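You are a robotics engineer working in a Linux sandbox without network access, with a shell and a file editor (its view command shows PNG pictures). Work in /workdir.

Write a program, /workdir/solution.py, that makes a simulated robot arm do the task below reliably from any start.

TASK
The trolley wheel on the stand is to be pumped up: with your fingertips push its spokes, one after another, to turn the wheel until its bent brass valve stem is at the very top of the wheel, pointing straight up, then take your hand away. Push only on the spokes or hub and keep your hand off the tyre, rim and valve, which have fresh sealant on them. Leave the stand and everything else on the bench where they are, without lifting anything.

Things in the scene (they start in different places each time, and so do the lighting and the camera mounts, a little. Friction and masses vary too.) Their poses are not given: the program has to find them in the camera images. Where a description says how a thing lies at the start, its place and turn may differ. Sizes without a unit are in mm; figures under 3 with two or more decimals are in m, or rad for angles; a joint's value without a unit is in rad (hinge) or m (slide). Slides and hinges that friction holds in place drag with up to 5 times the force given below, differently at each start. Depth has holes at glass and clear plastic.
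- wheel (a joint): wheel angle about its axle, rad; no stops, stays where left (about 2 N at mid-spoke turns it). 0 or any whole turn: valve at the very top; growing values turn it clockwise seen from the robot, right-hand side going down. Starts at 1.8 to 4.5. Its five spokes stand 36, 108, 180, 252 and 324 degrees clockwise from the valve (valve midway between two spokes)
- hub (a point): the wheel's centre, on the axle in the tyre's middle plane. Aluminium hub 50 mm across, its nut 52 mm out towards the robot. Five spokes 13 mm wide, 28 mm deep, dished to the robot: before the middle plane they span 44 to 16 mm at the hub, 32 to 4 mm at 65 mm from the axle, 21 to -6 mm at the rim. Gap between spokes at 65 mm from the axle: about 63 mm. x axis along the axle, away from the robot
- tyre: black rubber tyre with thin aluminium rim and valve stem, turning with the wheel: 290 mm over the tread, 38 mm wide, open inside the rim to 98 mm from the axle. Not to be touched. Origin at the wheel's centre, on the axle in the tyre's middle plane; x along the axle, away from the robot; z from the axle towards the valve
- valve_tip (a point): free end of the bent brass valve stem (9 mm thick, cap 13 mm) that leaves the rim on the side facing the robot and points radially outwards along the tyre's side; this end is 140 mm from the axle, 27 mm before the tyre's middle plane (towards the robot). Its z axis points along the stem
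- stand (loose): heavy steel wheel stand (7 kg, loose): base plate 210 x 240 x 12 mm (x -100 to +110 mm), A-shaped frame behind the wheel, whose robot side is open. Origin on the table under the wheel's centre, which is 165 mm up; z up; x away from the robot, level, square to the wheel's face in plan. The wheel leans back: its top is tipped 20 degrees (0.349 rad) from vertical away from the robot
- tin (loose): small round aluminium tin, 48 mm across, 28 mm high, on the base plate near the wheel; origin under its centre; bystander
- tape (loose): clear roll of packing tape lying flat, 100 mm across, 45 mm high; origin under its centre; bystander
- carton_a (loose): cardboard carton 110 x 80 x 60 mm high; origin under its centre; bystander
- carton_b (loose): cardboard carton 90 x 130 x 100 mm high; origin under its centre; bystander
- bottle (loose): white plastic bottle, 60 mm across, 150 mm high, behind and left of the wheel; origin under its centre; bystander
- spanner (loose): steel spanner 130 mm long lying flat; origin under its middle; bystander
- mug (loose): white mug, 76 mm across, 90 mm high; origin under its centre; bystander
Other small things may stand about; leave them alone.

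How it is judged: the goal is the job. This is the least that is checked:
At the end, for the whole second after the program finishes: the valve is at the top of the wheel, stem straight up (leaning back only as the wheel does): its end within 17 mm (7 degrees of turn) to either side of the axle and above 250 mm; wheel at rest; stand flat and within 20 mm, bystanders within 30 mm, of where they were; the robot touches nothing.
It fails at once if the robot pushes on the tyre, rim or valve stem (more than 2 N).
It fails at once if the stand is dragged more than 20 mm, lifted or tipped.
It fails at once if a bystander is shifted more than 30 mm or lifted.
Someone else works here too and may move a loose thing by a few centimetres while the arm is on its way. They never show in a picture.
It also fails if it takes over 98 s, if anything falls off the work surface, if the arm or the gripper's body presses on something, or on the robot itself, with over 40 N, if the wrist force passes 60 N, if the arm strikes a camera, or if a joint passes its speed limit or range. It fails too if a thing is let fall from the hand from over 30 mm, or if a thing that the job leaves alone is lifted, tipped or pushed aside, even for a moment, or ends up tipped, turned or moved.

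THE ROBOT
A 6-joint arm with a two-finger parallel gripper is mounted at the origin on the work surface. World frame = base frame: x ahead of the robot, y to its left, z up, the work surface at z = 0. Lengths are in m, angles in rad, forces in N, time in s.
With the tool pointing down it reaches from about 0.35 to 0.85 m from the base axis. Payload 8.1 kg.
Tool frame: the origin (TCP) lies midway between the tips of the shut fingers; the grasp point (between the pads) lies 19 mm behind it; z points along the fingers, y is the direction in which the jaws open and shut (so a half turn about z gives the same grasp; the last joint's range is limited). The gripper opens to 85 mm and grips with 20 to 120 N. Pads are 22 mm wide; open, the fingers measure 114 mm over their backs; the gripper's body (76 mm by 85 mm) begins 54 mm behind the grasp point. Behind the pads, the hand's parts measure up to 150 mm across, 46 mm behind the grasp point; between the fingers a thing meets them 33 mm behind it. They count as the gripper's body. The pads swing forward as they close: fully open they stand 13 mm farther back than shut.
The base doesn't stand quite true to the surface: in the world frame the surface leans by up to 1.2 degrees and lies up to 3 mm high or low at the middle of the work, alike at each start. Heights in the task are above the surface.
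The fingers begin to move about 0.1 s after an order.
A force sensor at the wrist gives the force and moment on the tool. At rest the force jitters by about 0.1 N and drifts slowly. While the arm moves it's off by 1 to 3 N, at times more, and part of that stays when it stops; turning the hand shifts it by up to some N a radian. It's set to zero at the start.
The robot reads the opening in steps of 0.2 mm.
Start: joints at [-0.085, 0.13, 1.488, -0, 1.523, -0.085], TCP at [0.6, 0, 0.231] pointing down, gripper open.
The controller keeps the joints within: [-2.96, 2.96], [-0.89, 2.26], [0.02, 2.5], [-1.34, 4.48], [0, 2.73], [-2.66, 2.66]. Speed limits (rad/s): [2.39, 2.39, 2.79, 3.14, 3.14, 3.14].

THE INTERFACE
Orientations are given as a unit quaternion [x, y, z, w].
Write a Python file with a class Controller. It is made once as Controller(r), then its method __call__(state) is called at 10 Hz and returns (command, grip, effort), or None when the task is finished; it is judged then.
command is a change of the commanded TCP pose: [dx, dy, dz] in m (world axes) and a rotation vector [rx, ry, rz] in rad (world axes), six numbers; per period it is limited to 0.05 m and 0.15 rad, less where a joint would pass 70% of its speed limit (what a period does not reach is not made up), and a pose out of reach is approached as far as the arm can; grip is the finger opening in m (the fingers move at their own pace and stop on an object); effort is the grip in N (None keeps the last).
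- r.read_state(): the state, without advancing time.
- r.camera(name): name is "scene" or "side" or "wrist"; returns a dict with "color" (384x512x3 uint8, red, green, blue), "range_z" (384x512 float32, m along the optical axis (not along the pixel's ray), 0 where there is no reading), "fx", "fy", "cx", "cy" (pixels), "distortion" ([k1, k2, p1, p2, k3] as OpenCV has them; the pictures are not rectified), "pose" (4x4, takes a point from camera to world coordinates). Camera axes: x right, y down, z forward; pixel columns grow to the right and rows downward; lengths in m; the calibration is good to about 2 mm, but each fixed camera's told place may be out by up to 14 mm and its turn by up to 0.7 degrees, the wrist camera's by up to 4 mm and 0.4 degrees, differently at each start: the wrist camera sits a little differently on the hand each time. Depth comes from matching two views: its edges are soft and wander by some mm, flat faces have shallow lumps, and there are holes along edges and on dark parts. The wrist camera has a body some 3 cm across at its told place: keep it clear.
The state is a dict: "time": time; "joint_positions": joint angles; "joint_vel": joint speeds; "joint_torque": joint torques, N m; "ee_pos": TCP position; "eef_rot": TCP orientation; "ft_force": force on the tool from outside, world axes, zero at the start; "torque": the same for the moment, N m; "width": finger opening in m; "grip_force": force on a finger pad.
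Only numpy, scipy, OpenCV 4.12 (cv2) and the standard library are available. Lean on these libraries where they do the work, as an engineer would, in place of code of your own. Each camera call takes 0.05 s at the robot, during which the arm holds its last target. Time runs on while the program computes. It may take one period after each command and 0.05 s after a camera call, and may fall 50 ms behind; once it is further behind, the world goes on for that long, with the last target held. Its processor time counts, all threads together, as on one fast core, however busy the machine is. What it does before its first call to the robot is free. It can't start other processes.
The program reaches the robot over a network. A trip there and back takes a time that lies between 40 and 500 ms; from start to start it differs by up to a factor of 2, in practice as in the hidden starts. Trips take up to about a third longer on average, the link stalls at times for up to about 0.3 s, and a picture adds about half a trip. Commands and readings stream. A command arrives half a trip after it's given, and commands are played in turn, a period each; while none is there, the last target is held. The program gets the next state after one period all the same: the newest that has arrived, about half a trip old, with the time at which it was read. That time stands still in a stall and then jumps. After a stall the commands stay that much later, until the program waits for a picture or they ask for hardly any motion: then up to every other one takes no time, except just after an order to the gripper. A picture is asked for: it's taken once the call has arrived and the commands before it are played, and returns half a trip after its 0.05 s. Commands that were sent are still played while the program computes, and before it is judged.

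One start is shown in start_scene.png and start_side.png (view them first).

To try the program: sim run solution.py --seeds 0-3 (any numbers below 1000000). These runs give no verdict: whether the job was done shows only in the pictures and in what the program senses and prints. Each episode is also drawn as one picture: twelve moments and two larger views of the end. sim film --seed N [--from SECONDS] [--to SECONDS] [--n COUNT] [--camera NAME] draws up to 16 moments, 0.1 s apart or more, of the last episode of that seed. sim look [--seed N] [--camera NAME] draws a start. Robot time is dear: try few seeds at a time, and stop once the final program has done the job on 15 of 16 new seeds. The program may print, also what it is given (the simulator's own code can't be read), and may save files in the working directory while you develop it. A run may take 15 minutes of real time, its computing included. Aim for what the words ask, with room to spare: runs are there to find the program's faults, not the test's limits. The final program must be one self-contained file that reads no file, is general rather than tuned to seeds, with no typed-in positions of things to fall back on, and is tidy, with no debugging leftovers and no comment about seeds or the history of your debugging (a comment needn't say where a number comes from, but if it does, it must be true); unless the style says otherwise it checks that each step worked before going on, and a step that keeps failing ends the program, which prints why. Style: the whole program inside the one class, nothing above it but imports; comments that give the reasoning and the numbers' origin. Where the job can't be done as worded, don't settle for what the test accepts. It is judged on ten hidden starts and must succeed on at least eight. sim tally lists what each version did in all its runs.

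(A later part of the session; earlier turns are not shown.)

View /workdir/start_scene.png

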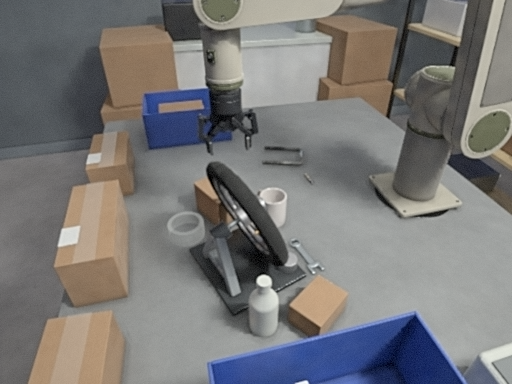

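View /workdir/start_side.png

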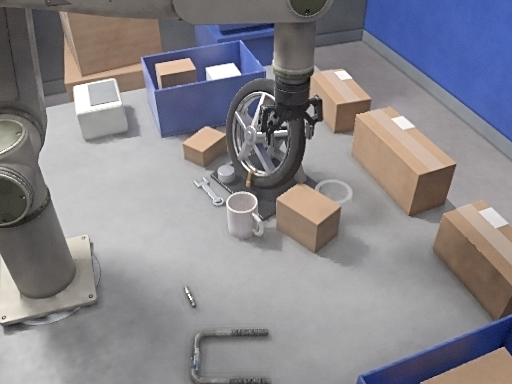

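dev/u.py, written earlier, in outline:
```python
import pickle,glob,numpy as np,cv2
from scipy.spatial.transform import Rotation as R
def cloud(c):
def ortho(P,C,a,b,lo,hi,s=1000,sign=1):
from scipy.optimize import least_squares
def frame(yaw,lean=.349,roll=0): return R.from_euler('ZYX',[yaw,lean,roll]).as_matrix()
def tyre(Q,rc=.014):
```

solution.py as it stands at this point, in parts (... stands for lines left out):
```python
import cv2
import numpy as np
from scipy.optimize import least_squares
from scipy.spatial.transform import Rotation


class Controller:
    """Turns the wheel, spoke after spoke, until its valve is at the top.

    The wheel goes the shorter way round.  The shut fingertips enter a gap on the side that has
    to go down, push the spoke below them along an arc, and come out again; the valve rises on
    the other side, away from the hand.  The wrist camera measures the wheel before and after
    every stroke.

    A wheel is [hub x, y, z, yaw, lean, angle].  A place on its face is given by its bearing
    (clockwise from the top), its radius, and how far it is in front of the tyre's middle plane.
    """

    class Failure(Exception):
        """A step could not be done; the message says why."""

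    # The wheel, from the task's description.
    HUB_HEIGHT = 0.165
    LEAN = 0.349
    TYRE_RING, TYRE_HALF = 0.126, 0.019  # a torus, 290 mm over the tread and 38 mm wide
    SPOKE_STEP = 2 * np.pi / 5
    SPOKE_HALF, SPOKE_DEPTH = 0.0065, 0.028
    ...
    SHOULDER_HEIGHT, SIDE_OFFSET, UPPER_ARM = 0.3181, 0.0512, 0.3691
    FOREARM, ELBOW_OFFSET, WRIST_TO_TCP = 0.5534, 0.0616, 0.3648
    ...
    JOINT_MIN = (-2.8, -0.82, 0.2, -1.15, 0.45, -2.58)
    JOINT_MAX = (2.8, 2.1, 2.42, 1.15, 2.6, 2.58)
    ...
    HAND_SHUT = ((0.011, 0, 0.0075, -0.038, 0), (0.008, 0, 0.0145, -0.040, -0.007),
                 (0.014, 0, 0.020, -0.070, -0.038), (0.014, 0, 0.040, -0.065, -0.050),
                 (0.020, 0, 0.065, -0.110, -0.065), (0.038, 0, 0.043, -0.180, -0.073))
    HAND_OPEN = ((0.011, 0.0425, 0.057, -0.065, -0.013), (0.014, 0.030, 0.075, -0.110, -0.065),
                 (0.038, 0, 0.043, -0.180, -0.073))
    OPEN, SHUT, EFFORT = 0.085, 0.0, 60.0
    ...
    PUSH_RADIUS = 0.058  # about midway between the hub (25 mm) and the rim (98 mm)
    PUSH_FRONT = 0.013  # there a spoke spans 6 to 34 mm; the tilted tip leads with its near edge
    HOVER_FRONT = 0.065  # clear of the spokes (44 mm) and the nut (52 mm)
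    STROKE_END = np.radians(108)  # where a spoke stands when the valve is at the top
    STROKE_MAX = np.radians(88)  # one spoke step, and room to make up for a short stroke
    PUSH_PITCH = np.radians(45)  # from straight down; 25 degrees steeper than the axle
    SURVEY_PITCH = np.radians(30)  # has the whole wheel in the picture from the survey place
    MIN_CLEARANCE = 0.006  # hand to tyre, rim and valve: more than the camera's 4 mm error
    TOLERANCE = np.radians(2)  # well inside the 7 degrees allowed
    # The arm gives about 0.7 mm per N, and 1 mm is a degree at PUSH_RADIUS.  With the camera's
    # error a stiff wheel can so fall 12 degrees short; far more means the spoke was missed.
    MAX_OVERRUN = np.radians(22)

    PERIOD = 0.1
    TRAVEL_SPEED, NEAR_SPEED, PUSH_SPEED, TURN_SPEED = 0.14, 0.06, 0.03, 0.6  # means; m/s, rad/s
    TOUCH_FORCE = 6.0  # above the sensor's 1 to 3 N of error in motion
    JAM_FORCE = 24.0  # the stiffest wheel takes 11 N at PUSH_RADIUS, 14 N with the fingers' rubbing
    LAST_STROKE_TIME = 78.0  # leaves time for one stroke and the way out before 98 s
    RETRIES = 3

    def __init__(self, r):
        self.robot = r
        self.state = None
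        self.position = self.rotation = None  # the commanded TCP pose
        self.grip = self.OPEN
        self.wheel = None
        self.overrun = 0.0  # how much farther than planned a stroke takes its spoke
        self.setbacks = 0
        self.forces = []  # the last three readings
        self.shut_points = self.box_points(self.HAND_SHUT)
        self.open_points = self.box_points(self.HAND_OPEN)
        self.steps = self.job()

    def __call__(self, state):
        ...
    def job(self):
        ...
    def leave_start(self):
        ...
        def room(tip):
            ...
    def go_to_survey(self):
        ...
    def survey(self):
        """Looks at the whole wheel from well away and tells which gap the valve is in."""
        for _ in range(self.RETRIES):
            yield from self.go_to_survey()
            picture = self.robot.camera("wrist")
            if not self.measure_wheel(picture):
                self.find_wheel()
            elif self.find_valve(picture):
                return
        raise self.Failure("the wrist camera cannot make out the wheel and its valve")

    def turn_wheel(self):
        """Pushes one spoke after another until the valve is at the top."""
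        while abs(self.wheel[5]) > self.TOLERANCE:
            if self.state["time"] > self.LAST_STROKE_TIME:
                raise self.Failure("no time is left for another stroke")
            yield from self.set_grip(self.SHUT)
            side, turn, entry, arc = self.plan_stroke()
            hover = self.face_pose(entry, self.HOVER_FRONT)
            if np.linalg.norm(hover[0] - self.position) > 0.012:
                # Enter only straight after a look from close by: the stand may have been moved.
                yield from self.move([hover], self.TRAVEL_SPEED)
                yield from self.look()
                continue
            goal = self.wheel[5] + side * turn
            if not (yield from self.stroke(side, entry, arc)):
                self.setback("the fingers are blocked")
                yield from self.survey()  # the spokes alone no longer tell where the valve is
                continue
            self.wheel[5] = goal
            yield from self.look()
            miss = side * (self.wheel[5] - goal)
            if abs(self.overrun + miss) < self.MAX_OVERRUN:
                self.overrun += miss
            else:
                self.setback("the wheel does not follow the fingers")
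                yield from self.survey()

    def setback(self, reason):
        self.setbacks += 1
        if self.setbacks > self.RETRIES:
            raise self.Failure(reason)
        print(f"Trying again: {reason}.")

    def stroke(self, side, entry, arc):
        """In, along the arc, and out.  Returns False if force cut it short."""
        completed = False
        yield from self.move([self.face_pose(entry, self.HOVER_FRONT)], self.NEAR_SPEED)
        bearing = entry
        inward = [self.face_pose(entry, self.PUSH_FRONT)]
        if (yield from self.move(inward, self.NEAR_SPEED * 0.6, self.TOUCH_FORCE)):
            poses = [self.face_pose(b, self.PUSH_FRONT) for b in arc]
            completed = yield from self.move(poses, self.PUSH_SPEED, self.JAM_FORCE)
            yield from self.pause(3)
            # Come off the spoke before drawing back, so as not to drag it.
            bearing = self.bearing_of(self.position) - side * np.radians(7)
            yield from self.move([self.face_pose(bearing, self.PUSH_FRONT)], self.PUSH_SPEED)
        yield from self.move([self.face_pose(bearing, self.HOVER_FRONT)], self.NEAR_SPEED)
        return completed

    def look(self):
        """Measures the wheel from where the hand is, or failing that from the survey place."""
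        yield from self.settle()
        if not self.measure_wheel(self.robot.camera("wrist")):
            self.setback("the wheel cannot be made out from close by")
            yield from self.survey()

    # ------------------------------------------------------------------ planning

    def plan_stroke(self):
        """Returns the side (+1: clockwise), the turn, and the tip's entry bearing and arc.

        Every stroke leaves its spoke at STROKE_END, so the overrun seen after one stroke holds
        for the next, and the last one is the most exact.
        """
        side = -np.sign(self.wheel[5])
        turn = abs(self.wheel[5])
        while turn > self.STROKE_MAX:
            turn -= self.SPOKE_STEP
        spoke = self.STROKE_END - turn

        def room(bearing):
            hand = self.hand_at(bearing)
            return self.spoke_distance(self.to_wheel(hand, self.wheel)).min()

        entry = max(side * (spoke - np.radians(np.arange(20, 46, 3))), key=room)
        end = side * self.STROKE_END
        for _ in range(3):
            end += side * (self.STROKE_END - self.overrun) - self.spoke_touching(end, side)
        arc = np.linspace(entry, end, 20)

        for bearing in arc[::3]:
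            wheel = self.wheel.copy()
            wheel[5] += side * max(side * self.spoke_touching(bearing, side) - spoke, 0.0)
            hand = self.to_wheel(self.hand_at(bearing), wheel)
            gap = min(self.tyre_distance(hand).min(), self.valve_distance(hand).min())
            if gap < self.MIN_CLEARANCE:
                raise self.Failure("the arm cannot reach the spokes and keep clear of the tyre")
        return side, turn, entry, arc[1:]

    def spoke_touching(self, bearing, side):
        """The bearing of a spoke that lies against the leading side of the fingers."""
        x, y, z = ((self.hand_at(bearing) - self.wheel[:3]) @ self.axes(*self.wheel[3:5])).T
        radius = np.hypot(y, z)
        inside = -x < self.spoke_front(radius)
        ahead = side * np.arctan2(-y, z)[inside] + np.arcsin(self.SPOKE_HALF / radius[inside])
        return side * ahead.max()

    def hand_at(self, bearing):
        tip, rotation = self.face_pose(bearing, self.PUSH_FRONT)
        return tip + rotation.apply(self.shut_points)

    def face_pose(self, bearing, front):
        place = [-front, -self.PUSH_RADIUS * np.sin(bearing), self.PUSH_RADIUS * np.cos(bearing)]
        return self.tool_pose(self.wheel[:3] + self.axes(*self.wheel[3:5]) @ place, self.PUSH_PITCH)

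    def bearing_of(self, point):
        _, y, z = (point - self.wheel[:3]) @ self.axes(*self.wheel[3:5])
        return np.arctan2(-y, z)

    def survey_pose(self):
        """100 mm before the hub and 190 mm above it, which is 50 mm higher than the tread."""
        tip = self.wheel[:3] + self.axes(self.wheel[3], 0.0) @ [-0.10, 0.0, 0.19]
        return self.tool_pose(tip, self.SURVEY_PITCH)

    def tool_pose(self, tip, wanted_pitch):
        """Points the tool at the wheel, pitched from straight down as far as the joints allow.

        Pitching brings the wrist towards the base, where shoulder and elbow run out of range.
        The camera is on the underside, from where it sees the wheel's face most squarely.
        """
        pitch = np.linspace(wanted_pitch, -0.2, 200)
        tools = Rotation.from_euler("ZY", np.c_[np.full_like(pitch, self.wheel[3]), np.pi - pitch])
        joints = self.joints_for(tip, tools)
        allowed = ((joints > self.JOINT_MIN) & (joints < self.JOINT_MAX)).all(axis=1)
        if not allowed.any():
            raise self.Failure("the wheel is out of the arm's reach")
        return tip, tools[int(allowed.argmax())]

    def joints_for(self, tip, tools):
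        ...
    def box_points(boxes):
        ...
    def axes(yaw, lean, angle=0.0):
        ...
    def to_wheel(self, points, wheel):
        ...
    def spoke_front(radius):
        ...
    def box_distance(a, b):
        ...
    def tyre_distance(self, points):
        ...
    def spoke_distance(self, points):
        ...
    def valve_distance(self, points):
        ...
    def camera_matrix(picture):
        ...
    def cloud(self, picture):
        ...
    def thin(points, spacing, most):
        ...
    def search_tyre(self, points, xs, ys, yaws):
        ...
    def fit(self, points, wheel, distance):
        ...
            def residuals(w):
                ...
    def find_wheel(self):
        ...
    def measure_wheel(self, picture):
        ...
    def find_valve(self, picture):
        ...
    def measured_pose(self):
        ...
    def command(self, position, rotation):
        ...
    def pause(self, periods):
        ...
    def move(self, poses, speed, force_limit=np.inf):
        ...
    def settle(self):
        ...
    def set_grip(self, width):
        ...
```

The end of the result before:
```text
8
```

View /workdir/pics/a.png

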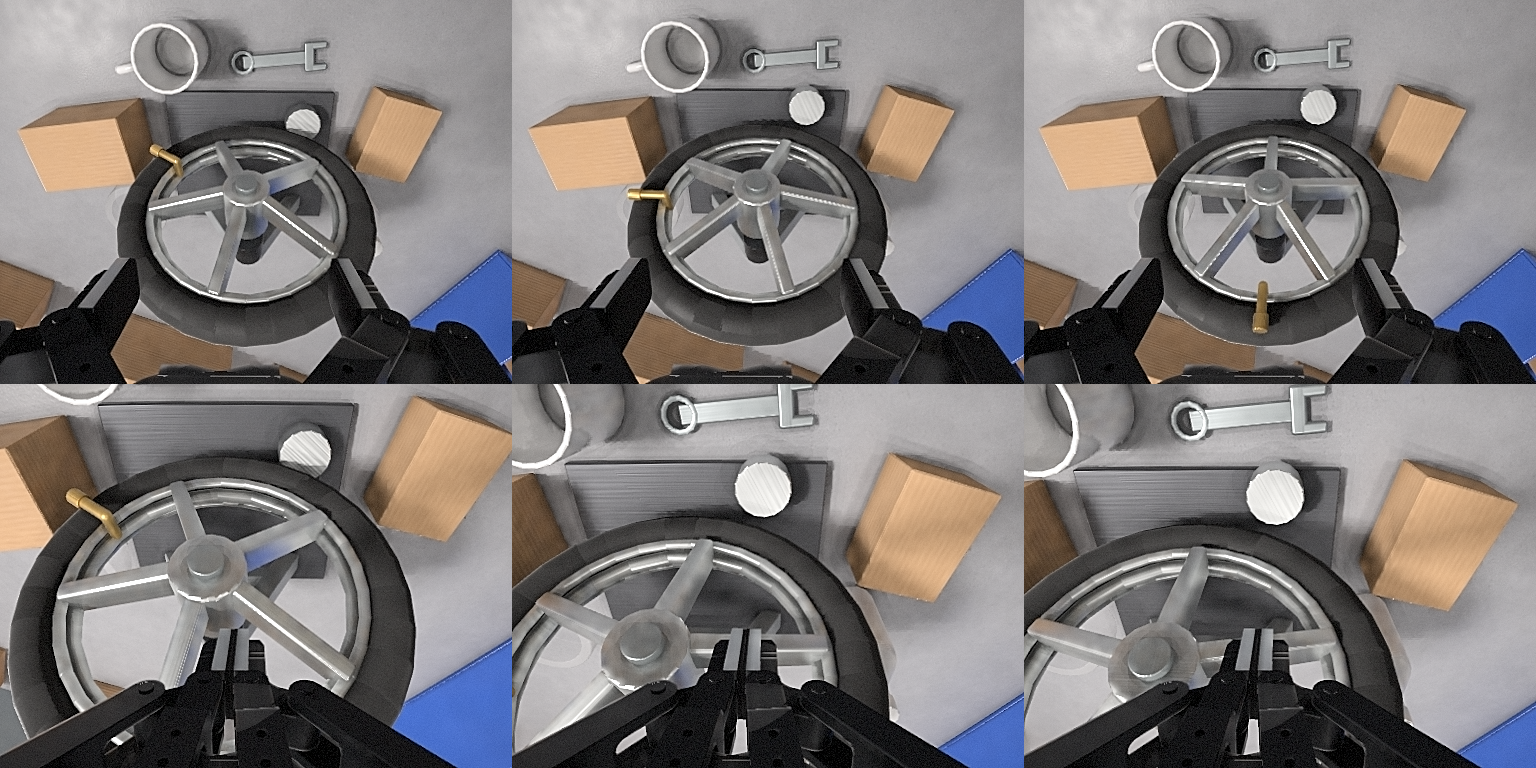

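```bash
cd /workdir; cat > dev/tin.py <<'E'
import sys;sys.path.insert(0,'.')
from u import *
from solution import Controller
c=Controller(None);ims=[]
for f in sorted(glob.glob('data/run_*.pkl')):
    log,pics,side=pickle.load(open(f,'rb'))
    out=[]
    for k in (0,1,-1):
        p,st,_,w,g=pics[k];P,C=cloud(p)
        # stand frame
        F=c.axes(w[3],w[4]-.349);S=(P-w[:3])@F+[0,0,.165]
        m=(abs(S[:,0])<.11)&(abs(S[:,1])<.13)&(abs(S[:,2]-.04)<.005)&(c.tyre_distance(c.to_wheel(P,w))>.006)&(S[:,0]<0)&(S[:,1]>0)
        if m.sum()<20: out.append('--');continue
        xy=np.median(S[m,:2],0);a=np.linspace(0,6.3,90);ring=np.c_[xy[0]+.024*np.cos(a),xy[1]+.024*np.sin(a),np.full(90,.04-.165)]@F.T+w[:3]
        out.append('%s z%.1f gap %.1f n%d'%((xy*1e3).round(),np.median(S[m,2])*1e3,1e3*c.tyre_distance(c.to_wheel(ring,w)).min(),m.sum()))
        if k==0:
            kk=S[:,2]<.06;ims.append(ortho(S[kk],C[kk],0,1,(-.13,-.03),(.03,.15),s=1500))
    # hand vs spokes at stroke ends
    cl=[]
    for p,st,w0,w,g in pics:
        L=[s for s,_,t in log if t=='stroke' and st['time']-4<s['time']<st['time']-.3]
        if len(L)>25 and g==0:
            s=max(L,key=lambda s:abs(np.interp(0,[0],[0]))-s['ee_pos'][2]);Rr=R.from_quat(s['eef_rot'])
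            h=c.to_wheel(s['ee_pos']+Rr.apply(c.shut_points[c.shut_points[:,2]<-.037]),w)
            cl.append((round(1e3*c.spoke_distance(h).min()),round(1e3*c.tyre_distance(h).min()),round(1e3*c.valve_distance(h).min()),round(np.degrees(np.arccos(-Rr.as_matrix()[2,2])))))
    print(f[-10:-4],out,cl[-1:])
ims+=[ims[0]*0]*(14-len(ims));cv2.imwrite('pics/a.png',np.vstack([np.hstack(ims[:7]),np.hstack(ims[7:14])]))
E
python3 dev/tin.py; sim look --seed 110 --camera side; sim film --seed 110 --from 0 --to 9 --n 4 --camera side
```

View /workdir/pics/a.png

```text
371523 ['[-72.  87.] z39.6 gap 9.3 n930', '[-71.  86.] z40.0 gap 8.8 n2317', '[-71.  87.] z39.8 gap 8.7 n996'] [(4, 28, 31, 31)]
386624 ['[-65.  87.] z40.4 gap 6.1 n1116', '[-22.  90.] z41.8 gap 4.1 n24', '[-65.  87.] z40.4 gap 6.3 n1114'] [(11, 38, 55, 50)]
390904 ['[-67.  75.] z40.0 gap 2.3 n1030', '[-64.  76.] z40.2 gap 1.0 n2123', '[-68.  76.] z40.5 gap 2.7 n1047'] [(10, 35, 47, 43)]
391020 ['[-72.  87.] z41.2 gap 9.3 n1150', '[-52.  89.] z40.1 gap 3.4 n421', '[-71.  86.] z41.0 gap 9.0 n1168'] [(8, 33, 42, 39)]
563538 ['[-72.  77.] z40.5 gap 5.1 n1183', '--', '[-72.  77.] z40.3 gap 4.9 n1188'] [(11, 37, 52, 50)]
571758 ['[-65.  80.] z39.9 gap 3.4 n1042', '--', '[-65.  80.] z39.8 gap 3.2 n1044'] [(12, 38, 54, 50)]
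588507 ['[-72.  72.] z39.4 gap 3.6 n1151', '[-45.  74.] z38.4 gap -3.6 n48', '[-71.  73.] z39.2 gap 3.5 n1143'] [(11, 38, 53, 50)]
601795 ['[-67.  82.] z40.1 gap 5.1 n1159', '--', '[-67.  83.] z40.3 gap 5.5 n1177'] [(11, 39, 55, 50)]
633288 ['[-71.  80.] z41.0 gap 5.8 n1135', '--', '[-71.  80.] z40.9 gap 6.2 n1200'] [(10, 37, 52, 47)]
647572 ['[-72.  84.] z40.9 gap 8.0 n1167', '--', '[-72.  83.] z40.7 gap 7.7 n1208'] [(12, 38, 55, 50)]
673127 ['[-74.  77.] z40.0 gap 6.2 n1199', '[-62.  77.] z40.1 gap 1.0 n1210', '[-74.  76.] z40.1 gap 6.4 n1151'] [(9, 34, 44, 42)]
684135 ['[-75.  83.] z39.7 gap 9.2 n1117', '[-67.  81.] z39.5 gap 4.4 n1627', '[-76.  83.] z39.4 gap 9.8 n1126'] [(8, 34, 42, 40)]
373735 ['[-66.  76.] z41.1 gap 1.8 n715', '[-66.  77.] z40.9 gap 2.4 n1683', '[-85.  64.] z41.0 gap 9.4 n894'] [(0, 18, 22, 23)]
picture: /workdir/pics/look_4.png
picture: /workdir/pics/part_2_110.png
```

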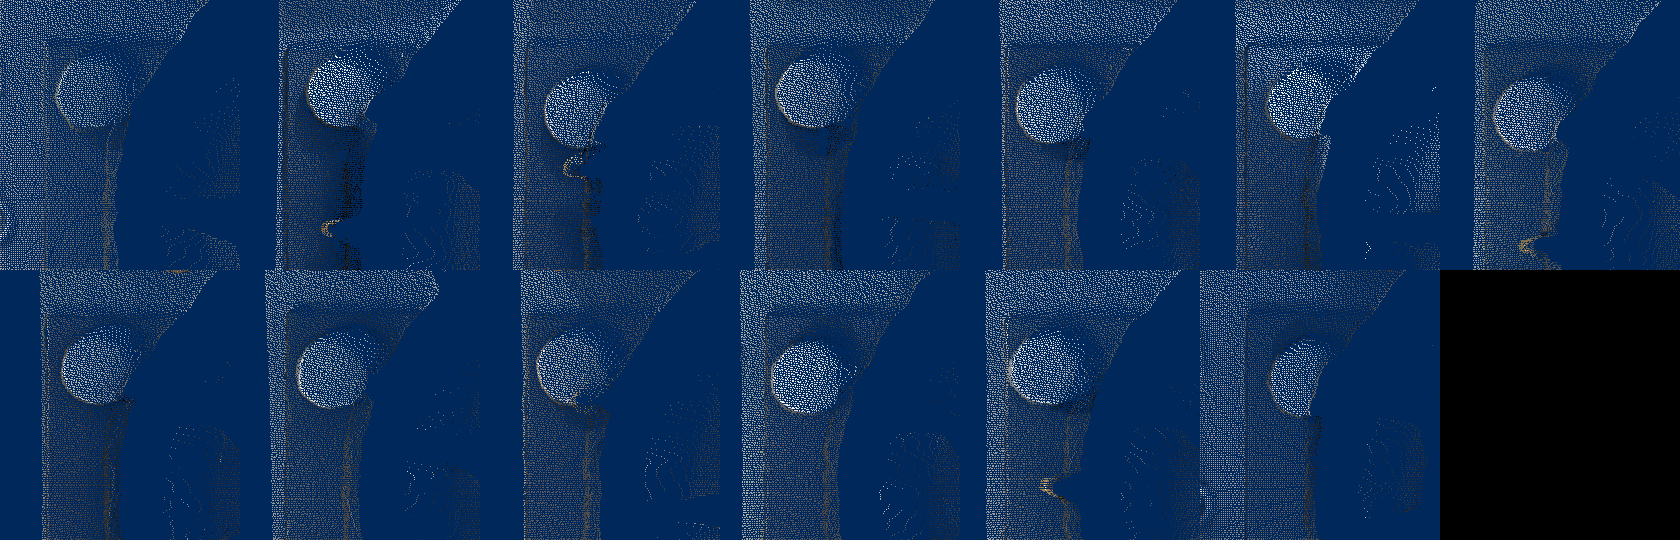

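```bash
cd /workdir; cat > dev/att.py <<'E'
import sys;sys.path.insert(0,'.')
from u import *
from solution import Controller
class C(Controller):
    sw=ro=0
    def tool_pose(self,tip,wp):
        pitch=np.linspace(wp,-.2,100)
        tools=R.from_euler('ZYZ',np.c_[np.full_like(pitch,self.wheel[3]+self.sw),np.pi-pitch,np.full_like(pitch,self.ro)])
        j=self.joints_for(tip,tools);ok=((j>self.JOINT_MIN)&(j<self.JOINT_MAX)).all(1)
        if not ok.any():raise self.Failure('x')
        return tip,tools[int(ok.argmax())]
c=C(None);c.MIN_CLEARANCE=-1;body=c.shut_points[:,2]<-.037
for x,y,yaw in[(.45,-.018,.535),(.45,0,0),(.45,0,-.4),(.47,.12,.31),(.55,0,0),(.7,-.1,.3)]:
  print(x,y,yaw)
  for ro in(-.6,-.3,0,.3,.6):
    row=''
    for sw in(-.6,-.4,-.2,0,.2,.4,.6):
      c.sw=sw;c.ro=ro;c.wheel=np.array([x,y,.168,yaw,.365,-1.3])
      try:side,turn,entry,arc=c.plan_stroke()
      except c.Failure:row+='     --   ';continue
      sp=c.STROKE_END-turn;a=b=1
      for be in np.r_[entry,arc[::3]]:
        w=c.wheel.copy();w[5]+=side*max(side*c.spoke_touching(be,side)-sp,0);h=c.to_wheel(c.hand_at(be),w)
        a=min(a,c.spoke_distance(h[body]).min());b=min(b,c.tyre_distance(h).min(),c.valve_distance(h).min())
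      row+='  %3.0f/%3.0f '%(a*1e3,b*1e3)
    print('  roll %4.1f'%ro,row)
c=Controller(None)
for f in sorted(glob.glob('data/run_*.pkl')):
    log,pics,side=pickle.load(open(f,'rb'));o=[]
    for p,st,_,w,g in(pics[0],pics[-1]):
        c.state=st;c.grip=g;c.position,c.rotation=c.measured_pose();P=c.cloud(p);Q=c.to_wheel(P,w)
        S=(P-w[:3])@c.axes(w[3],w[4]-.349)+[0,0,.165];d=c.tyre_distance(Q)
        m=(S[:,2]>.03)&(S[:,2]<.046)&(abs(S[:,1])<.12)&(S[:,0]<-.05)&(d>.006)&(d<.04)&(c.valve_distance(Q)>.008)
        o.append(((S[m,1]>0).sum(),(S[m,1]<0).sum()))
    print(np.ravel(o))
log,pics,side=pickle.load(open('data/run_1799222373735.pkl','rb'))
s=[s for s,_,_ in log if s['time']>36.3][0];h=c.to_wheel(s['ee_pos']+R.from_quat(s['eef_rot']).apply(c.shut_points),pics[-2][3]);d=c.spoke_distance(h);i=np.argsort(np.where(c.shut_points[:,2]<-.02,d,1))[:6];print(c.shut_points[i],h[i],d[i])
E
python3 dev/att.py
```

View /workdir/pics/part_2_110.png

```text
0.45 -0.018 0.535
/workdir/solution.py:242: RuntimeWarning: invalid value encountered in arcsin
  ahead = side * np.arctan2(-y, z)[inside] + np.arcsin(self.SPOKE_HALF / radius[inside])
Traceback (most recent call last):
  File "/workdir/dev/att.py", line 19, in <module>
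    try:side,turn,entry,arc=c.plan_stroke()
                            ~~~~~~~~~~~~~^^
  File "/workdir/solution.py", line 225, in plan_stroke
    end += side * (self.STROKE_END - self.overrun) - self.spoke_touching(end, side)
                                                     ~~~~~~~~~~~~~~~~~~~^^^^^^^^^^^
  File "/workdir/solution.py", line 239, in spoke_touching
    x, y, z = ((self.hand_at(bearing) - self.wheel[:3]) @ self.axes(*self.wheel[3:5])).T
                ~~~~~~~~~~~~^^^^^^^^^
  File "/workdir/solution.py", line 246, in hand_at
    tip, rotation = self.face_pose(bearing, self.PUSH_FRONT)
                    ~~~~~~~~~~~~~~^^^^^^^^^^^^^^^^^^^^^^^^^^
  File "/workdir/solution.py", line 251, in face_pose
    return self.tool_pose(self.wheel[:3] + self.axes(*self.wheel[3:5]) @ place, self.PUSH_PITCH)
           ~~~~~~~~~~~~~~^^^^^^^^^^^^^^^^^^^^^^^^^^^^^^^^^^^^^^^^^^^^^^^^^^^^^^^^^^^^^^^^^^^^^^^
  File "/workdir/dev/att.py", line 9, in tool_pose
    j=self.joints_for(tip,tools);ok=((j>self.JOINT_MIN)&(j<self.JOINT_MAX)).all(1)
  File "/workdir/solution.py", line 287, in joints_for
    wrist = forearm.inv() * tools * Rotation.from_euler("z", -np.pi / 2)
            ~~~~~~~~~~~~~~^~~~~~~
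  File "scipy/spatial/transform/_rotation.pyx", line 2692, in scipy.spatial.transform._rotation.Rotation.__mul__
  File "scipy/spatial/transform/_rotation.pyx", line 870, in scipy.spatial.transform._rotation.Rotation.__init__
ValueError: Found zero norm quaternions in `quat`.
```

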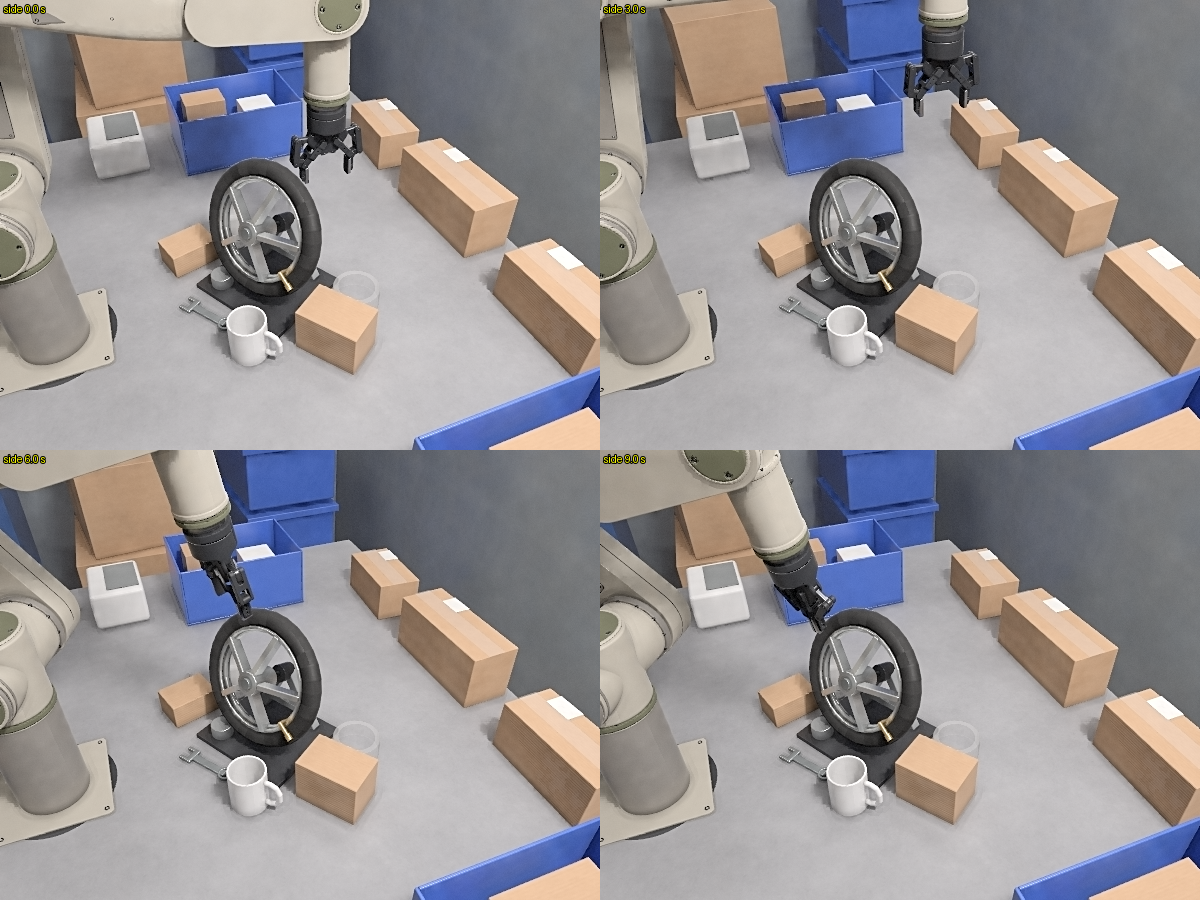

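```bash
cd /workdir; python3 - <<'E'
s=open('solution.py').read()
s=s.replace('''        x, y, z = ((self.hand_at(bearing) - self.wheel[:3]) @ self.axes(*self.wheel[3:5])).T
''','''        tips = self.hand_at(bearing)[self.on_fingertip]
        x, y, z = ((tips - self.wheel[:3]) @ self.axes(*self.wheel[3:5])).T
''').replace("leading side of the fingers.","leading side of the fingertips.")
s=s.replace('''        self.open_points =''','''        self.on_fingertip = self.shut_points[:, 2] > -0.037  # the pads' length
        self.open_points =''')
open('solution.py','w').write(s)
E
python3 dev/att.py 2>&1 | grep -v Warn
```

```text
0.45 -0.018 0.535
  roll -0.6    -5/ 10    -6/-18      --        --      17/ 22    13/ 16     8/  7 
  roll -0.3    -6/  3    -3/ 15    -5/ -5    -6/-19      --        --       8/  7 
  roll  0.0    -6/ -5    -1/  7    -0/ 17    -4/  5    -6/-18      --        --   
  roll  0.3    -6/ -8    -3/  2     2/ 12     3/ 24    -2/ 12    -6/-12    -6/-19 
  roll  0.6    -6/ -8    -4/ -0     1/  7    11/ 22     7/ 25     0/ 17    -5/ -3 
0.45 0 0
  roll -0.6    -5/ 14    -2/ 17     1/ 11     6/  2    -6/-18      --        --   
  roll -0.3    -6/  9    -3/ 15    -1/ 18     2/ 13     7/  3    -6/-18      --   
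  roll  0.0    -6/  2    -4/  7    -2/ 14     2/ 18     6/ 15     8/  4    -6/-19 
  roll  0.3    -6/ -3    -5/ -0    -5/  7    -1/ 15     5/ 18    10/ 16    10/  3 
  roll  0.6    -5/ -3    -5/ -5    -5/ -1    -4/  7     0/ 15     8/ 19     8/ 16 
0.45 0 -0.4
  roll -0.6    -6/ 18    -2/ 27     1/ 13     5/ -0     3/-10     1/-13    -6/-18 
  roll -0.3    -8/ 10    -3/ 23    -1/ 19     2/  8     5/ -0     4/-10     5/-17 
  roll  0.0    -7/  6    -1/ 15    -1/ 15     1/ 16     3/  6     6/ -1     8/ -8 
  roll  0.3    -3/  5    -3/  9    -4/ 10    -2/ 12    -1/ 14     4/  6     8/ -1 
  roll  0.6    -5/  6    -3/  7    -4/  4    -4/  4    -4/  7    -2/ 11     4/  6 
0.47 0.12 0.31
  roll -0.6    -5/ 18    -2/ 23     2/ 19     2/ -7      --        --        --   
  roll -0.3    -5/ 10    -3/ 22    -0/ 23     5/ 20     5/ -1    -6/-18      --   
  roll  0.0    -4/  5    -1/ 13     1/ 20     4/ 23     8/ 21     7/  1    -5/-18 
  roll  0.3    -4/  3    -3/  8    -1/ 15     3/ 20     9/ 24    13/ 20    10/  1 
  roll  0.6    -5/  3    -4/  4    -2/  8     0/ 16     7/ 21    13/ 24     8/ 16 
0.55 0 0
  roll -0.6    -6/ 18    -1/ 27     5/ 26     8/ 14    -6/-18      --        --   
  roll -0.3    -8/ 10    -1/ 25     3/ 27     8/ 26     8/  9    -5/-18    -6/-19 
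  roll  0.0    -7/  6    -2/ 19     3/ 27     7/ 26    13/ 25    10/  9    -1/-15 
  roll  0.3    -3/  5     1/ 16     3/ 23     8/ 28    13/ 26    14/ 21    10/  7 
  roll  0.6    -5/  6    -1/ 14     4/ 18     8/ 24    15/ 27    13/ 24     8/ 16 
0.7 -0.1 0.3
  roll -0.6    -6/ 18    -2/ 26    -6/-17      --        --      13/ 16     8/  7 
  roll -0.3    -7/ 10    -2/ 25     0/ 25    -2/ -4      --        --        --   
  roll  0.0    -6/  6    -1/ 19     4/ 27     4/ 25     2/  4    -6/-18      --   
  roll  0.3    -3/  5     0/ 16     4/ 25    10/ 28     9/ 24     7/ 10    -5/-14 
  roll  0.6    -5/  6    -1/ 16     6/ 22    12/ 26    16/ 27    13/ 24     9/ 14 
[195   0 207   0]
[244   4 241   0]
[262   0 258   1]
[247   3 245   0]
[273   0 276   0]
[251   1 250   0]
[284  10 280   0]
[256   0 258   0]
[261   0 266   0]
[253   0 260   0]
[265   0 255   0]
[233   1 230   0]
[175   0 174   0]
[[-0.014  -0.035  -0.05  ]
 [-0.014  -0.03   -0.05  ]
 [-0.014  -0.025  -0.05  ]
 [-0.0093 -0.04   -0.05  ]
 [-0.014  -0.02   -0.0471]
 [-0.0093 -0.035  -0.05  ]] [[-0.0379  0.022   0.039 ]
 [-0.0379  0.027   0.0388]
 [-0.0379  0.032   0.0386]
 [-0.0412  0.0169  0.0359]
 [-0.0359  0.037   0.0364]
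 [-0.0412  0.0219  0.0357]] [0.     0.0009 0.0018 0.0019 0.002  0.0025]
```

```bash
cd /workdir; python3 - <<'E'
s=open('solution.py').read()
def rep(a,b):
    global s
    assert s.count(a)==1,a
    s=s.replace(a,b)
rep('''    The wheel goes the shorter way round.  The shut fingertips enter a gap on the side that has
    to go down, push the spoke below them along an arc, and come out again; the valve rises on
    the other side, away from the hand.  The wrist camera measures the wheel before and after
    every stroke.

    A wheel is [hub x, y, z, yaw, lean, angle].  A place on its face is given by its bearing
    (clockwise from the top), its radius, and how far it is in front of the tyre's middle plane.
''','''    The shut fingertips enter a gap on the side that has to go down, push the spoke below them
    along an arc, and come out again; the valve rises on the other side, away from the hand.
    The wrist camera measures the wheel before and after every stroke.

    A wheel is [hub x, y, z, yaw, lean, angle]; the angle is the way still to go, and may exceed
    a half turn.  A place on its face is given by its bearing (clockwise from the top), its
    radius, and how far it is in front of the tyre's middle plane.
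''')
rep('''    MIN_CLEARANCE = 0.006  # hand to tyre, rim and valve: more than the camera's 4 mm error
''','''    MIN_CLEARANCE = 0.006  # hand to tyre, rim and valve: more than the camera's 4 mm error
    GOOD_CLEARANCE = 0.008  # twice that error
''')
rep('''        self.setbacks = 0
''','''        self.attitudes = {}  # the hand's (swing, roll) for each way of turning
        self.setbacks = 0
''')
rep('''            elif self.find_valve(picture):
                return
''','''            elif self.find_valve(picture):
                self.choose_way_round(picture)
                self.attitudes = {}
                return
''')
rep('''            side, turn, entry, arc = self.plan_stroke()
            hover = self.face_pose(entry, self.HOVER_FRONT)
''','''            side, turn, entry, arc = self.plan_stroke()
            hover = self.face_pose(entry, self.HOVER_FRONT, self.attitudes[side])
''')
a=s.index("    def stroke(");b=s.index("    def look(")
s=s[:a]+'''    def stroke(self, side, entry, arc):
        """In, along the arc, and out.  Returns False if force cut it short."""
        def at(bearing, front=self.PUSH_FRONT):
            return self.face_pose(bearing, front, self.attitudes[side])

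        completed, leaving = False, entry
        yield from self.move([at(entry, self.HOVER_FRONT)], self.NEAR_SPEED)
        if (yield from self.move([at(entry)], self.ENTRY_SPEED, self.TOUCH_FORCE)):
            completed = yield from self.move([at(b) for b in arc], self.PUSH_SPEED, self.JAM_FORCE)
            yield from self.pause(3)
            # Come off the spoke before drawing back, so as not to drag it.
            leaving = self.bearing_of(self.position) - side * np.radians(7)
            yield from self.move([at(leaving)], self.PUSH_SPEED)
        yield from self.move([at(leaving, self.HOVER_FRONT)], self.NEAR_SPEED)
        return completed

'''+s[b:]
rep('''    TRAVEL_SPEED, NEAR_SPEED, PUSH_SPEED, TURN_SPEED = 0.14, 0.06, 0.03, 0.6  # means; m/s, rad/s
''','''    TRAVEL_SPEED, NEAR_SPEED, ENTRY_SPEED, PUSH_SPEED = 0.14, 0.06, 0.036, 0.03  # means, m/s
    TURN_SPEED = 0.6  # mean, rad/s
''')
a=s.index("    def plan_stroke");b=s.index("    def bearing_of")
s=s[:a]+'''    def choose_way_round(self, picture):
        """Keeps the shorter way, unless that would draw something in under the tyre.

        A thing on the base plate, such as the tin, can stand right against the tread.  Where the
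        tread comes down it drags the thing into the wedge under the wheel; where it rises it
        lets go.  So the side on which something stands close has to rise.
        """
        if abs(self.wheel[5]) < 1.0:  # a correction, after the long turn has already cleared it
            return
        points = self.cloud(picture)
        in_wheel = self.to_wheel(points, self.wheel)
        gap = self.tyre_distance(in_wheel)
        x, y, z = ((points - self.wheel[:3]) @ self.axes(self.wheel[3], self.wheel[4] - self.LEAN)).T
        # The tin's lid is 40 mm up; the lowest part of the tyre is 43 mm before the hub.
        close = ((np.abs(z + self.HUB_HEIGHT - 0.038) < 0.008) & (x < -0.05) & (np.abs(y) < 0.12)
                 & (gap > 0.006) & (gap < 0.04) & (self.valve_distance(in_wheel) > 0.008))
        left_excess = np.sign(y[close]).sum()  # a lid gives about 200 points, soft edges 10
        if abs(left_excess) > 40 and np.sign(left_excess) == np.sign(self.wheel[5]):
            self.wheel[5] -= 2 * np.pi * np.sign(self.wheel[5])

    def plan_stroke(self):
        """Returns the side (+1: clockwise), the turn, and the tip's entry bearing and arc.

        Every stroke leaves its spoke at STROKE_END, with the hand held the same way, so the
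        overrun seen after one stroke holds for the next, and the last one is the most exact.
        """
        side = -np.sign(self.wheel[5])
        if side not in self.attitudes:
            self.attitudes[side] = self.choose_attitude(side)
        turn = abs(self.wheel[5])
        while turn > self.STROKE_MAX:
            turn -= self.SPOKE_STEP
        entry, arc, tyre_gap, _ = self.lay_out(self.wheel[5], turn, self.attitudes[side])
        if tyre_gap < self.MIN_CLEARANCE:
            raise self.Failure("the arm cannot reach the spokes and keep clear of the tyre")
        return side, turn, entry, arc

    def choose_attitude(self, side):
        """The least swing and roll of the hand that leave it good room in a full last stroke.

        At a wheel near the base the hand has to point steeply, and its knuckles then come close
        to the spoke that follows; swinging it sideways takes them out over the gap.
        """
        options = [(swing, roll) for swing in np.linspace(-0.6, 0.6, 7)
                   for roll in np.linspace(-0.6, 0.6, 5)]
        best, best_room = (0.0, 0.0), -np.inf
        for attitude in sorted(options, key=np.linalg.norm):
            try:
                *_, tyre_gap, spoke_gap = self.lay_out(-side * self.STROKE_MAX, self.STROKE_MAX, attitude)
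            except self.Failure:
                continue
            room = min(tyre_gap / 2, spoke_gap)  # the tyre must have twice the room
            if room > best_room:
                best, best_room = attitude, room
            if room > self.GOOD_CLEARANCE:
                break
        return best

    def lay_out(self, angle, turn, attitude):
        """A stroke that takes the wheel from `angle` through `turn` towards the top.

        Returns the tip's entry bearing and arc, the least gap from the hand to tyre, rim and
        valve, and the least gap from all but the fingertips to spokes and hub.
        """
        side, spoke = -np.sign(angle), self.STROKE_END - turn

        def hand_in_wheel(bearing, front=self.PUSH_FRONT, turned=0.0):
            wheel = np.r_[self.wheel[:5], angle + side * turned]
            return self.to_wheel(self.hand_at(bearing, front, attitude), wheel)

        entry = max(side * (spoke - np.radians(np.arange(20, 46, 4))),
                    key=lambda bearing: self.spoke_distance(hand_in_wheel(bearing)).min())
        end = side * self.STROKE_END
        for _ in range(3):
            end += side * (self.STROKE_END - self.overrun) - self.spoke_touching(end, side, attitude)
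        arc = np.linspace(entry, end, 19)

        hands = [hand_in_wheel(entry, self.HOVER_FRONT), hand_in_wheel(end, self.HOVER_FRONT, turn)]
        for bearing in arc[::3]:
            turned = max(side * self.spoke_touching(bearing, side, attitude) - spoke, 0.0)
            hands.append(hand_in_wheel(bearing, turned=turned))
        whole, upper = np.vstack(hands), np.vstack([hand[~self.on_fingertip] for hand in hands])
        tyre_gap = min(self.tyre_distance(whole).min(), self.valve_distance(whole).min())
        return entry, arc[1:], tyre_gap, self.spoke_distance(upper).min()

    def spoke_touching(self, bearing, side, attitude):
        """The bearing of a spoke that lies against the leading side of the fingertips."""
        tips = self.hand_at(bearing, self.PUSH_FRONT, attitude)[self.on_fingertip]
        x, y, z = ((tips - self.wheel[:3]) @ self.axes(*self.wheel[3:5])).T
        radius = np.hypot(y, z)
        inside = -x < self.spoke_front(radius)
        ahead = side * np.arctan2(-y, z)[inside] + np.arcsin(self.SPOKE_HALF / radius[inside])
        return side * ahead.max()

    def hand_at(self, bearing, front, attitude):
        tip, rotation = self.face_pose(bearing, front, attitude)
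        return tip + rotation.apply(self.shut_points)

    def face_pose(self, bearing, front, attitude):
        place = [-front, -self.PUSH_RADIUS * np.sin(bearing), self.PUSH_RADIUS * np.cos(bearing)]
        tip = self.wheel[:3] + self.axes(*self.wheel[3:5]) @ place
        return self.tool_pose(tip, self.PUSH_PITCH, *attitude)

'''+s[b:]
rep("def tool_pose(self, tip, wanted_pitch):","def tool_pose(self, tip, wanted_pitch, swing=0.0, roll=0.0):")
rep('''        pitch = np.linspace(wanted_pitch, -0.2, 200)
        tools = Rotation.from_euler("ZY", np.c_[np.full_like(pitch, self.wheel[3]), np.pi - pitch])
''','''        pitches = np.linspace(wanted_pitch, -0.2, 150)
        tools = Rotation.from_euler("ZYZ", [self.wheel[3] + swing, np.pi, roll]
                                    - np.outer(pitches, [0, 1, 0]))
''')
rep('''        The camera is on the underside, from where it sees the wheel's face most squarely.
''','''        The camera is on the underside, from where it sees the wheel's face most squarely.
        Swing turns the heading away from the axle's; roll turns the hand about the fingers.
''')
open('solution.py','w').write(s)
E
cat > dev/sweep.py <<'E'
import sys,time;sys.path.insert(0,'.')
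from u import *
from solution import Controller
from scipy.spatial.transform import Slerp
c=Controller(None);R0=R.from_quat([.7071,.7071,0,0])
cam=np.array([[.0755+dx,dy+.009,-.144+dz] for dx in(-.02,.02) for dy in(-.02,.02) for dz in(-.02,.02)])
for r in(.44,.48,.55,.72):
 for az,yaw in((0,-.55),(0,-.25),(0,0),(0,.25),(0,.6),(.35,.5),(-.35,-.5),(.3,-.2),(-.3,.3)):
    lo=np.full(6,9.);hi=-lo;cl=cc=sg=1;c.attitudes={};T=0;last=None
    for a in(-4.4,-1.5,-.05,.05):
     c.wheel=np.array([r*np.cos(az),r*np.sin(az),.168,yaw,.365,a]);t=time.process_time()
     try:side,turn,entry,arc=c.plan_stroke()
     except c.Failure as e:print(r,az,yaw,a,e);continue
     T=max(T,time.process_time()-t);sg=min(sg,c.lay_out(a,turn,c.attitudes[side])[3])
     fp=lambda b,f:c.face_pose(b,f,c.attitudes[side]);H,P=c.HOVER_FRONT,c.PUSH_FRONT
     w=[(np.array([.645,0,.355]),R0),c.survey_pose()]+([last] if last else [])+[fp(entry,H),fp(entry,P)]+[fp(b,P) for b in arc[1::4]]+[fp(arc[-1],H),c.survey_pose()];last=fp(arc[-1],H)
     for i,((p,q),(p2,q2)) in enumerate(zip(w,w[1:])):
      t=np.linspace(0,1,8);Rs=Slerp([0,1],R.concatenate([q,q2]))(t);Ps=p+t[:,None]*(p2-p)
      J=c.joints_for(Ps,Rs);lo=np.minimum(lo,J.min(0));hi=np.maximum(hi,J.max(0))
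      for k in range(8):
        cl=min(cl,c.tyre_distance(c.to_wheel(Ps[k]+Rs[k].apply(c.open_points if i==0 else c.shut_points),c.wheel)).min())
        cc=min(cc,c.tyre_distance(c.to_wheel(Ps[k]+Rs[k].apply(cam),c.wheel)).min())
    print(r,az,yaw,np.round(list(c.attitudes.values()),1).tolist(),'j2 %.2f j3 %.2f j4 %.2f j5 %.2f j6 %.2f'%(lo[1],hi[2],lo[3],lo[4],lo[5]),'tyre %.0f spoke %.0f cam %.0f  t %.1f'%(cl*1e3,sg*1e3,cc*1e3,T))
E
OMP_NUM_THREADS=1 python3 dev/sweep.py
```

```text
0.44 0 -0.55 -4.4 the arm cannot reach the spokes and keep clear of the tyre
0.44 0 -0.55 -1.5 the arm cannot reach the spokes and keep clear of the tyre
0.44 0 -0.55 -0.05 the arm cannot reach the spokes and keep clear of the tyre
0.44 0 -0.55 [[0.2, 0.0], [-0.2, 0.0]] j2 -0.83 j3 2.32 j4 -0.83 j5 1.18 j6 -0.83 tyre 26 spoke 12 cam 123  t 0.3
0.44 0 -0.25 [[0.6, 0.6], [-0.2, 0.0]] j2 -0.92 j3 2.42 j4 -0.51 j5 1.08 j6 -1.93 tyre 9 spoke 5 cam 116  t 3.4
0.44 0 0 [[0.4, 0.3], [-0.4, -0.3]] j2 -0.91 j3 2.42 j4 -0.38 j5 1.13 j6 -2.41 tyre 15 spoke 8 cam 117  t 3.6
0.44 0 0.25 [[0.2, 0.3], [-0.6, -0.6]] j2 -0.90 j3 2.42 j4 -0.25 j5 1.19 j6 -2.55 tyre 9 spoke 6 cam 113  t 2.9
0.44 0 0.6 [[0.2, -0.6], [0.2, 0.6]] j2 -0.87 j3 2.42 j4 -0.01 j5 1.40 j6 -3.12 tyre 17 spoke -0 cam 114  t 4.2
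0.44 0.35 0.5 [[0.4, 0.6], [-0.4, -0.3]] j2 -0.92 j3 2.42 j4 -0.18 j5 1.17 j6 -2.45 tyre 10 spoke 6 cam 113  t 4.0
0.44 -0.35 -0.5 [[0.4, 0.3], [-0.4, -0.3]] j2 -0.94 j3 2.42 j4 -0.65 j5 1.12 j6 -2.08 tyre 10 spoke 6 cam 118  t 3.0
0.44 0.3 -0.2 -4.4 the arm cannot reach the spokes and keep clear of the tyre
0.44 0.3 -0.2 -1.5 the arm cannot reach the spokes and keep clear of the tyre
0.44 0.3 -0.2 -0.05 the arm cannot reach the spokes and keep clear of the tyre
0.44 0.3 -0.2 [[0.2, 0.0], [-0.2, 0.0]] j2 -0.85 j3 2.37 j4 -0.83 j5 1.16 j6 -0.93 tyre 26 spoke 12 cam 123  t 0.3
0.44 -0.3 0.3 [[0.2, -0.6], [0.2, 0.6]] j2 -0.87 j3 2.42 j4 -0.01 j5 1.40 j6 -3.12 tyre 17 spoke -0 cam 114  t 2.7
0.48 0 -0.55 [[0.4, 0.3], [0.0, 0.0]] j2 -0.88 j3 2.40 j4 -0.80 j5 0.98 j6 -1.38 tyre 10 spoke 6 cam 118  t 4.8
0.48 0 -0.25 [[0.4, 0.3], [-0.2, 0.0]] j2 -0.97 j3 2.45 j4 -0.69 j5 0.95 j6 -1.97 tyre 15 spoke 7 cam 121  t 4.3
0.48 0 0 [[0.2, 0.3], [-0.2, -0.3]] j2 -0.87 j3 2.42 j4 -0.24 j5 0.98 j6 -2.10 tyre 22 spoke 6 cam 129  t 1.2
0.48 0 0.25 [[0.2, 0.3], [-0.4, -0.3]] j2 -0.92 j3 2.42 j4 -0.15 j5 1.04 j6 -2.58 tyre 15 spoke 7 cam 116  t 4.1
0.48 0 0.6 [[0.0, 0.6], [0.0, 0.6]] j2 -0.82 j3 2.42 j4 -0.01 j5 1.21 j6 -2.58 tyre 12 spoke 6 cam 109  t 3.2
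0.48 0.35 0.5 [[0.2, 0.3], [-0.4, -0.3]] j2 -0.92 j3 2.42 j4 -0.29 j5 1.01 j6 -2.44 tyre 18 spoke 8 cam 117  t 1.2
0.48 -0.35 -0.5 [[0.4, 0.3], [-0.2, 0.0]] j2 -0.92 j3 2.42 j4 -0.48 j5 0.95 j6 -2.18 tyre 17 spoke 8 cam 122  t 1.3
0.48 0.3 -0.2 [[0.4, 0.3], [0.0, 0.0]] j2 -0.90 j3 2.43 j4 -0.77 j5 0.94 j6 -1.47 tyre 11 spoke 6 cam 118  t 4.1
0.48 -0.3 0.3 [[0.0, 0.6], [0.0, 0.6]] j2 -0.82 j3 2.42 j4 -0.02 j5 1.21 j6 -2.58 tyre 12 spoke 6 cam 109  t 3.6
0.55 0 -0.55 [[0.2, 0.0], [0.0, 0.0]] j2 -0.82 j3 2.42 j4 -0.82 j5 0.76 j6 -1.17 tyre 24 spoke 7 cam 128  t 0.4
0.55 0 -0.25 [[0.2, 0.0], [0.0, 0.0]] j2 -0.86 j3 2.44 j4 -0.55 j5 0.67 j6 -1.93 tyre 24 spoke 7 cam 128  t 0.4
0.55 0 0 [[0.2, 0.0], [-0.2, 0.0]] j2 -0.91 j3 2.47 j4 -0.43 j5 0.68 j6 -2.58 tyre 25 spoke 12 cam 123  t 0.5
0.55 0 0.25 [[0.0, 0.3], [-0.2, 0.0]] j2 -0.86 j3 2.43 j4 -0.06 j5 0.77 j6 -2.43 tyre 24 spoke 8 cam 122  t 0.5
0.55 0 0.6 [[0.0, 0.6], [-0.2, 0.0]] j2 -0.82 j3 2.42 j4 -0.01 j5 0.97 j6 -2.58 tyre 25 spoke 9 cam 120  t 2.0
0.55 0.35 0.5 [[0.0, 0.3], [-0.2, 0.0]] j2 -0.87 j3 2.43 j4 -0.10 j5 0.72 j6 -2.21 tyre 25 spoke 8 cam 122  t 0.5
0.55 -0.35 -0.5 [[0.2, 0.0], [-0.2, 0.0]] j2 -0.90 j3 2.48 j4 -0.68 j5 0.72 j6 -2.19 tyre 25 spoke 10 cam 123  t 0.4
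0.55 0.3 -0.2 [[0.2, 0.0], [0.0, 0.0]] j2 -0.82 j3 2.42 j4 -0.80 j5 0.74 j6 -1.30 tyre 24 spoke 7 cam 128  t 0.4
0.55 -0.3 0.3 [[0.0, 0.6], [-0.2, 0.0]] j2 -0.82 j3 2.42 j4 -0.02 j5 0.97 j6 -2.58 tyre 25 spoke 9 cam 120  t 1.2
0.72 0 -0.55 [[0.0, 0.0], [0.0, 0.0]] j2 -0.23 j3 2.09 j4 -0.81 j5 0.67 j6 -0.79 tyre 27 spoke 7 cam 135  t 0.2
0.72 0 -0.25 [[0.0, 0.0], [0.0, 0.0]] j2 -0.36 j3 2.19 j4 -0.57 j5 0.45 j6 -1.26 tyre 27 spoke 7 cam 135  t 0.2
0.72 0 0 [[0.0, 0.0], [0.0, 0.0]] j2 -0.37 j3 2.17 j4 -0.10 j5 0.45 j6 -2.09 tyre 27 spoke 7 cam 135  t 0.2
0.72 0 0.25 [[0.0, 0.3], [0.0, 0.0]] j2 -0.36 j3 2.19 j4 -0.06 j5 0.53 j6 -2.37 tyre 27 spoke 7 cam 130  t 0.5
0.72 0 0.6 [[0.0, 0.6], [-0.2, 0.0]] j2 -0.26 j3 2.09 j4 -0.02 j5 0.72 j6 -2.58 tyre 25 spoke 9 cam 120  t 1.2
0.72 0.35 0.5 [[0.0, 0.0], [0.0, 0.0]] j2 -0.37 j3 2.19 j4 -0.05 j5 0.47 j6 -2.48 tyre 27 spoke 7 cam 135  t 0.2
0.72 -0.35 -0.5 [[0.0, 0.0], [0.0, 0.0]] j2 -0.37 j3 2.19 j4 -0.40 j5 0.45 j6 -1.58 tyre 27 spoke 7 cam 135  t 0.3
0.72 0.3 -0.2 [[0.0, 0.0], [0.0, 0.0]] j2 -0.26 j3 2.12 j4 -0.79 j5 0.62 j6 -0.86 tyre 27 spoke 7 cam 135  t 0.3
0.72 -0.3 0.3 [[0.0, 0.6], [-0.2, 0.0]] j2 -0.26 j3 2.09 j4 -0.03 j5 0.72 j6 -2.58 tyre 25 spoke 9 cam 120  t 1.5
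```

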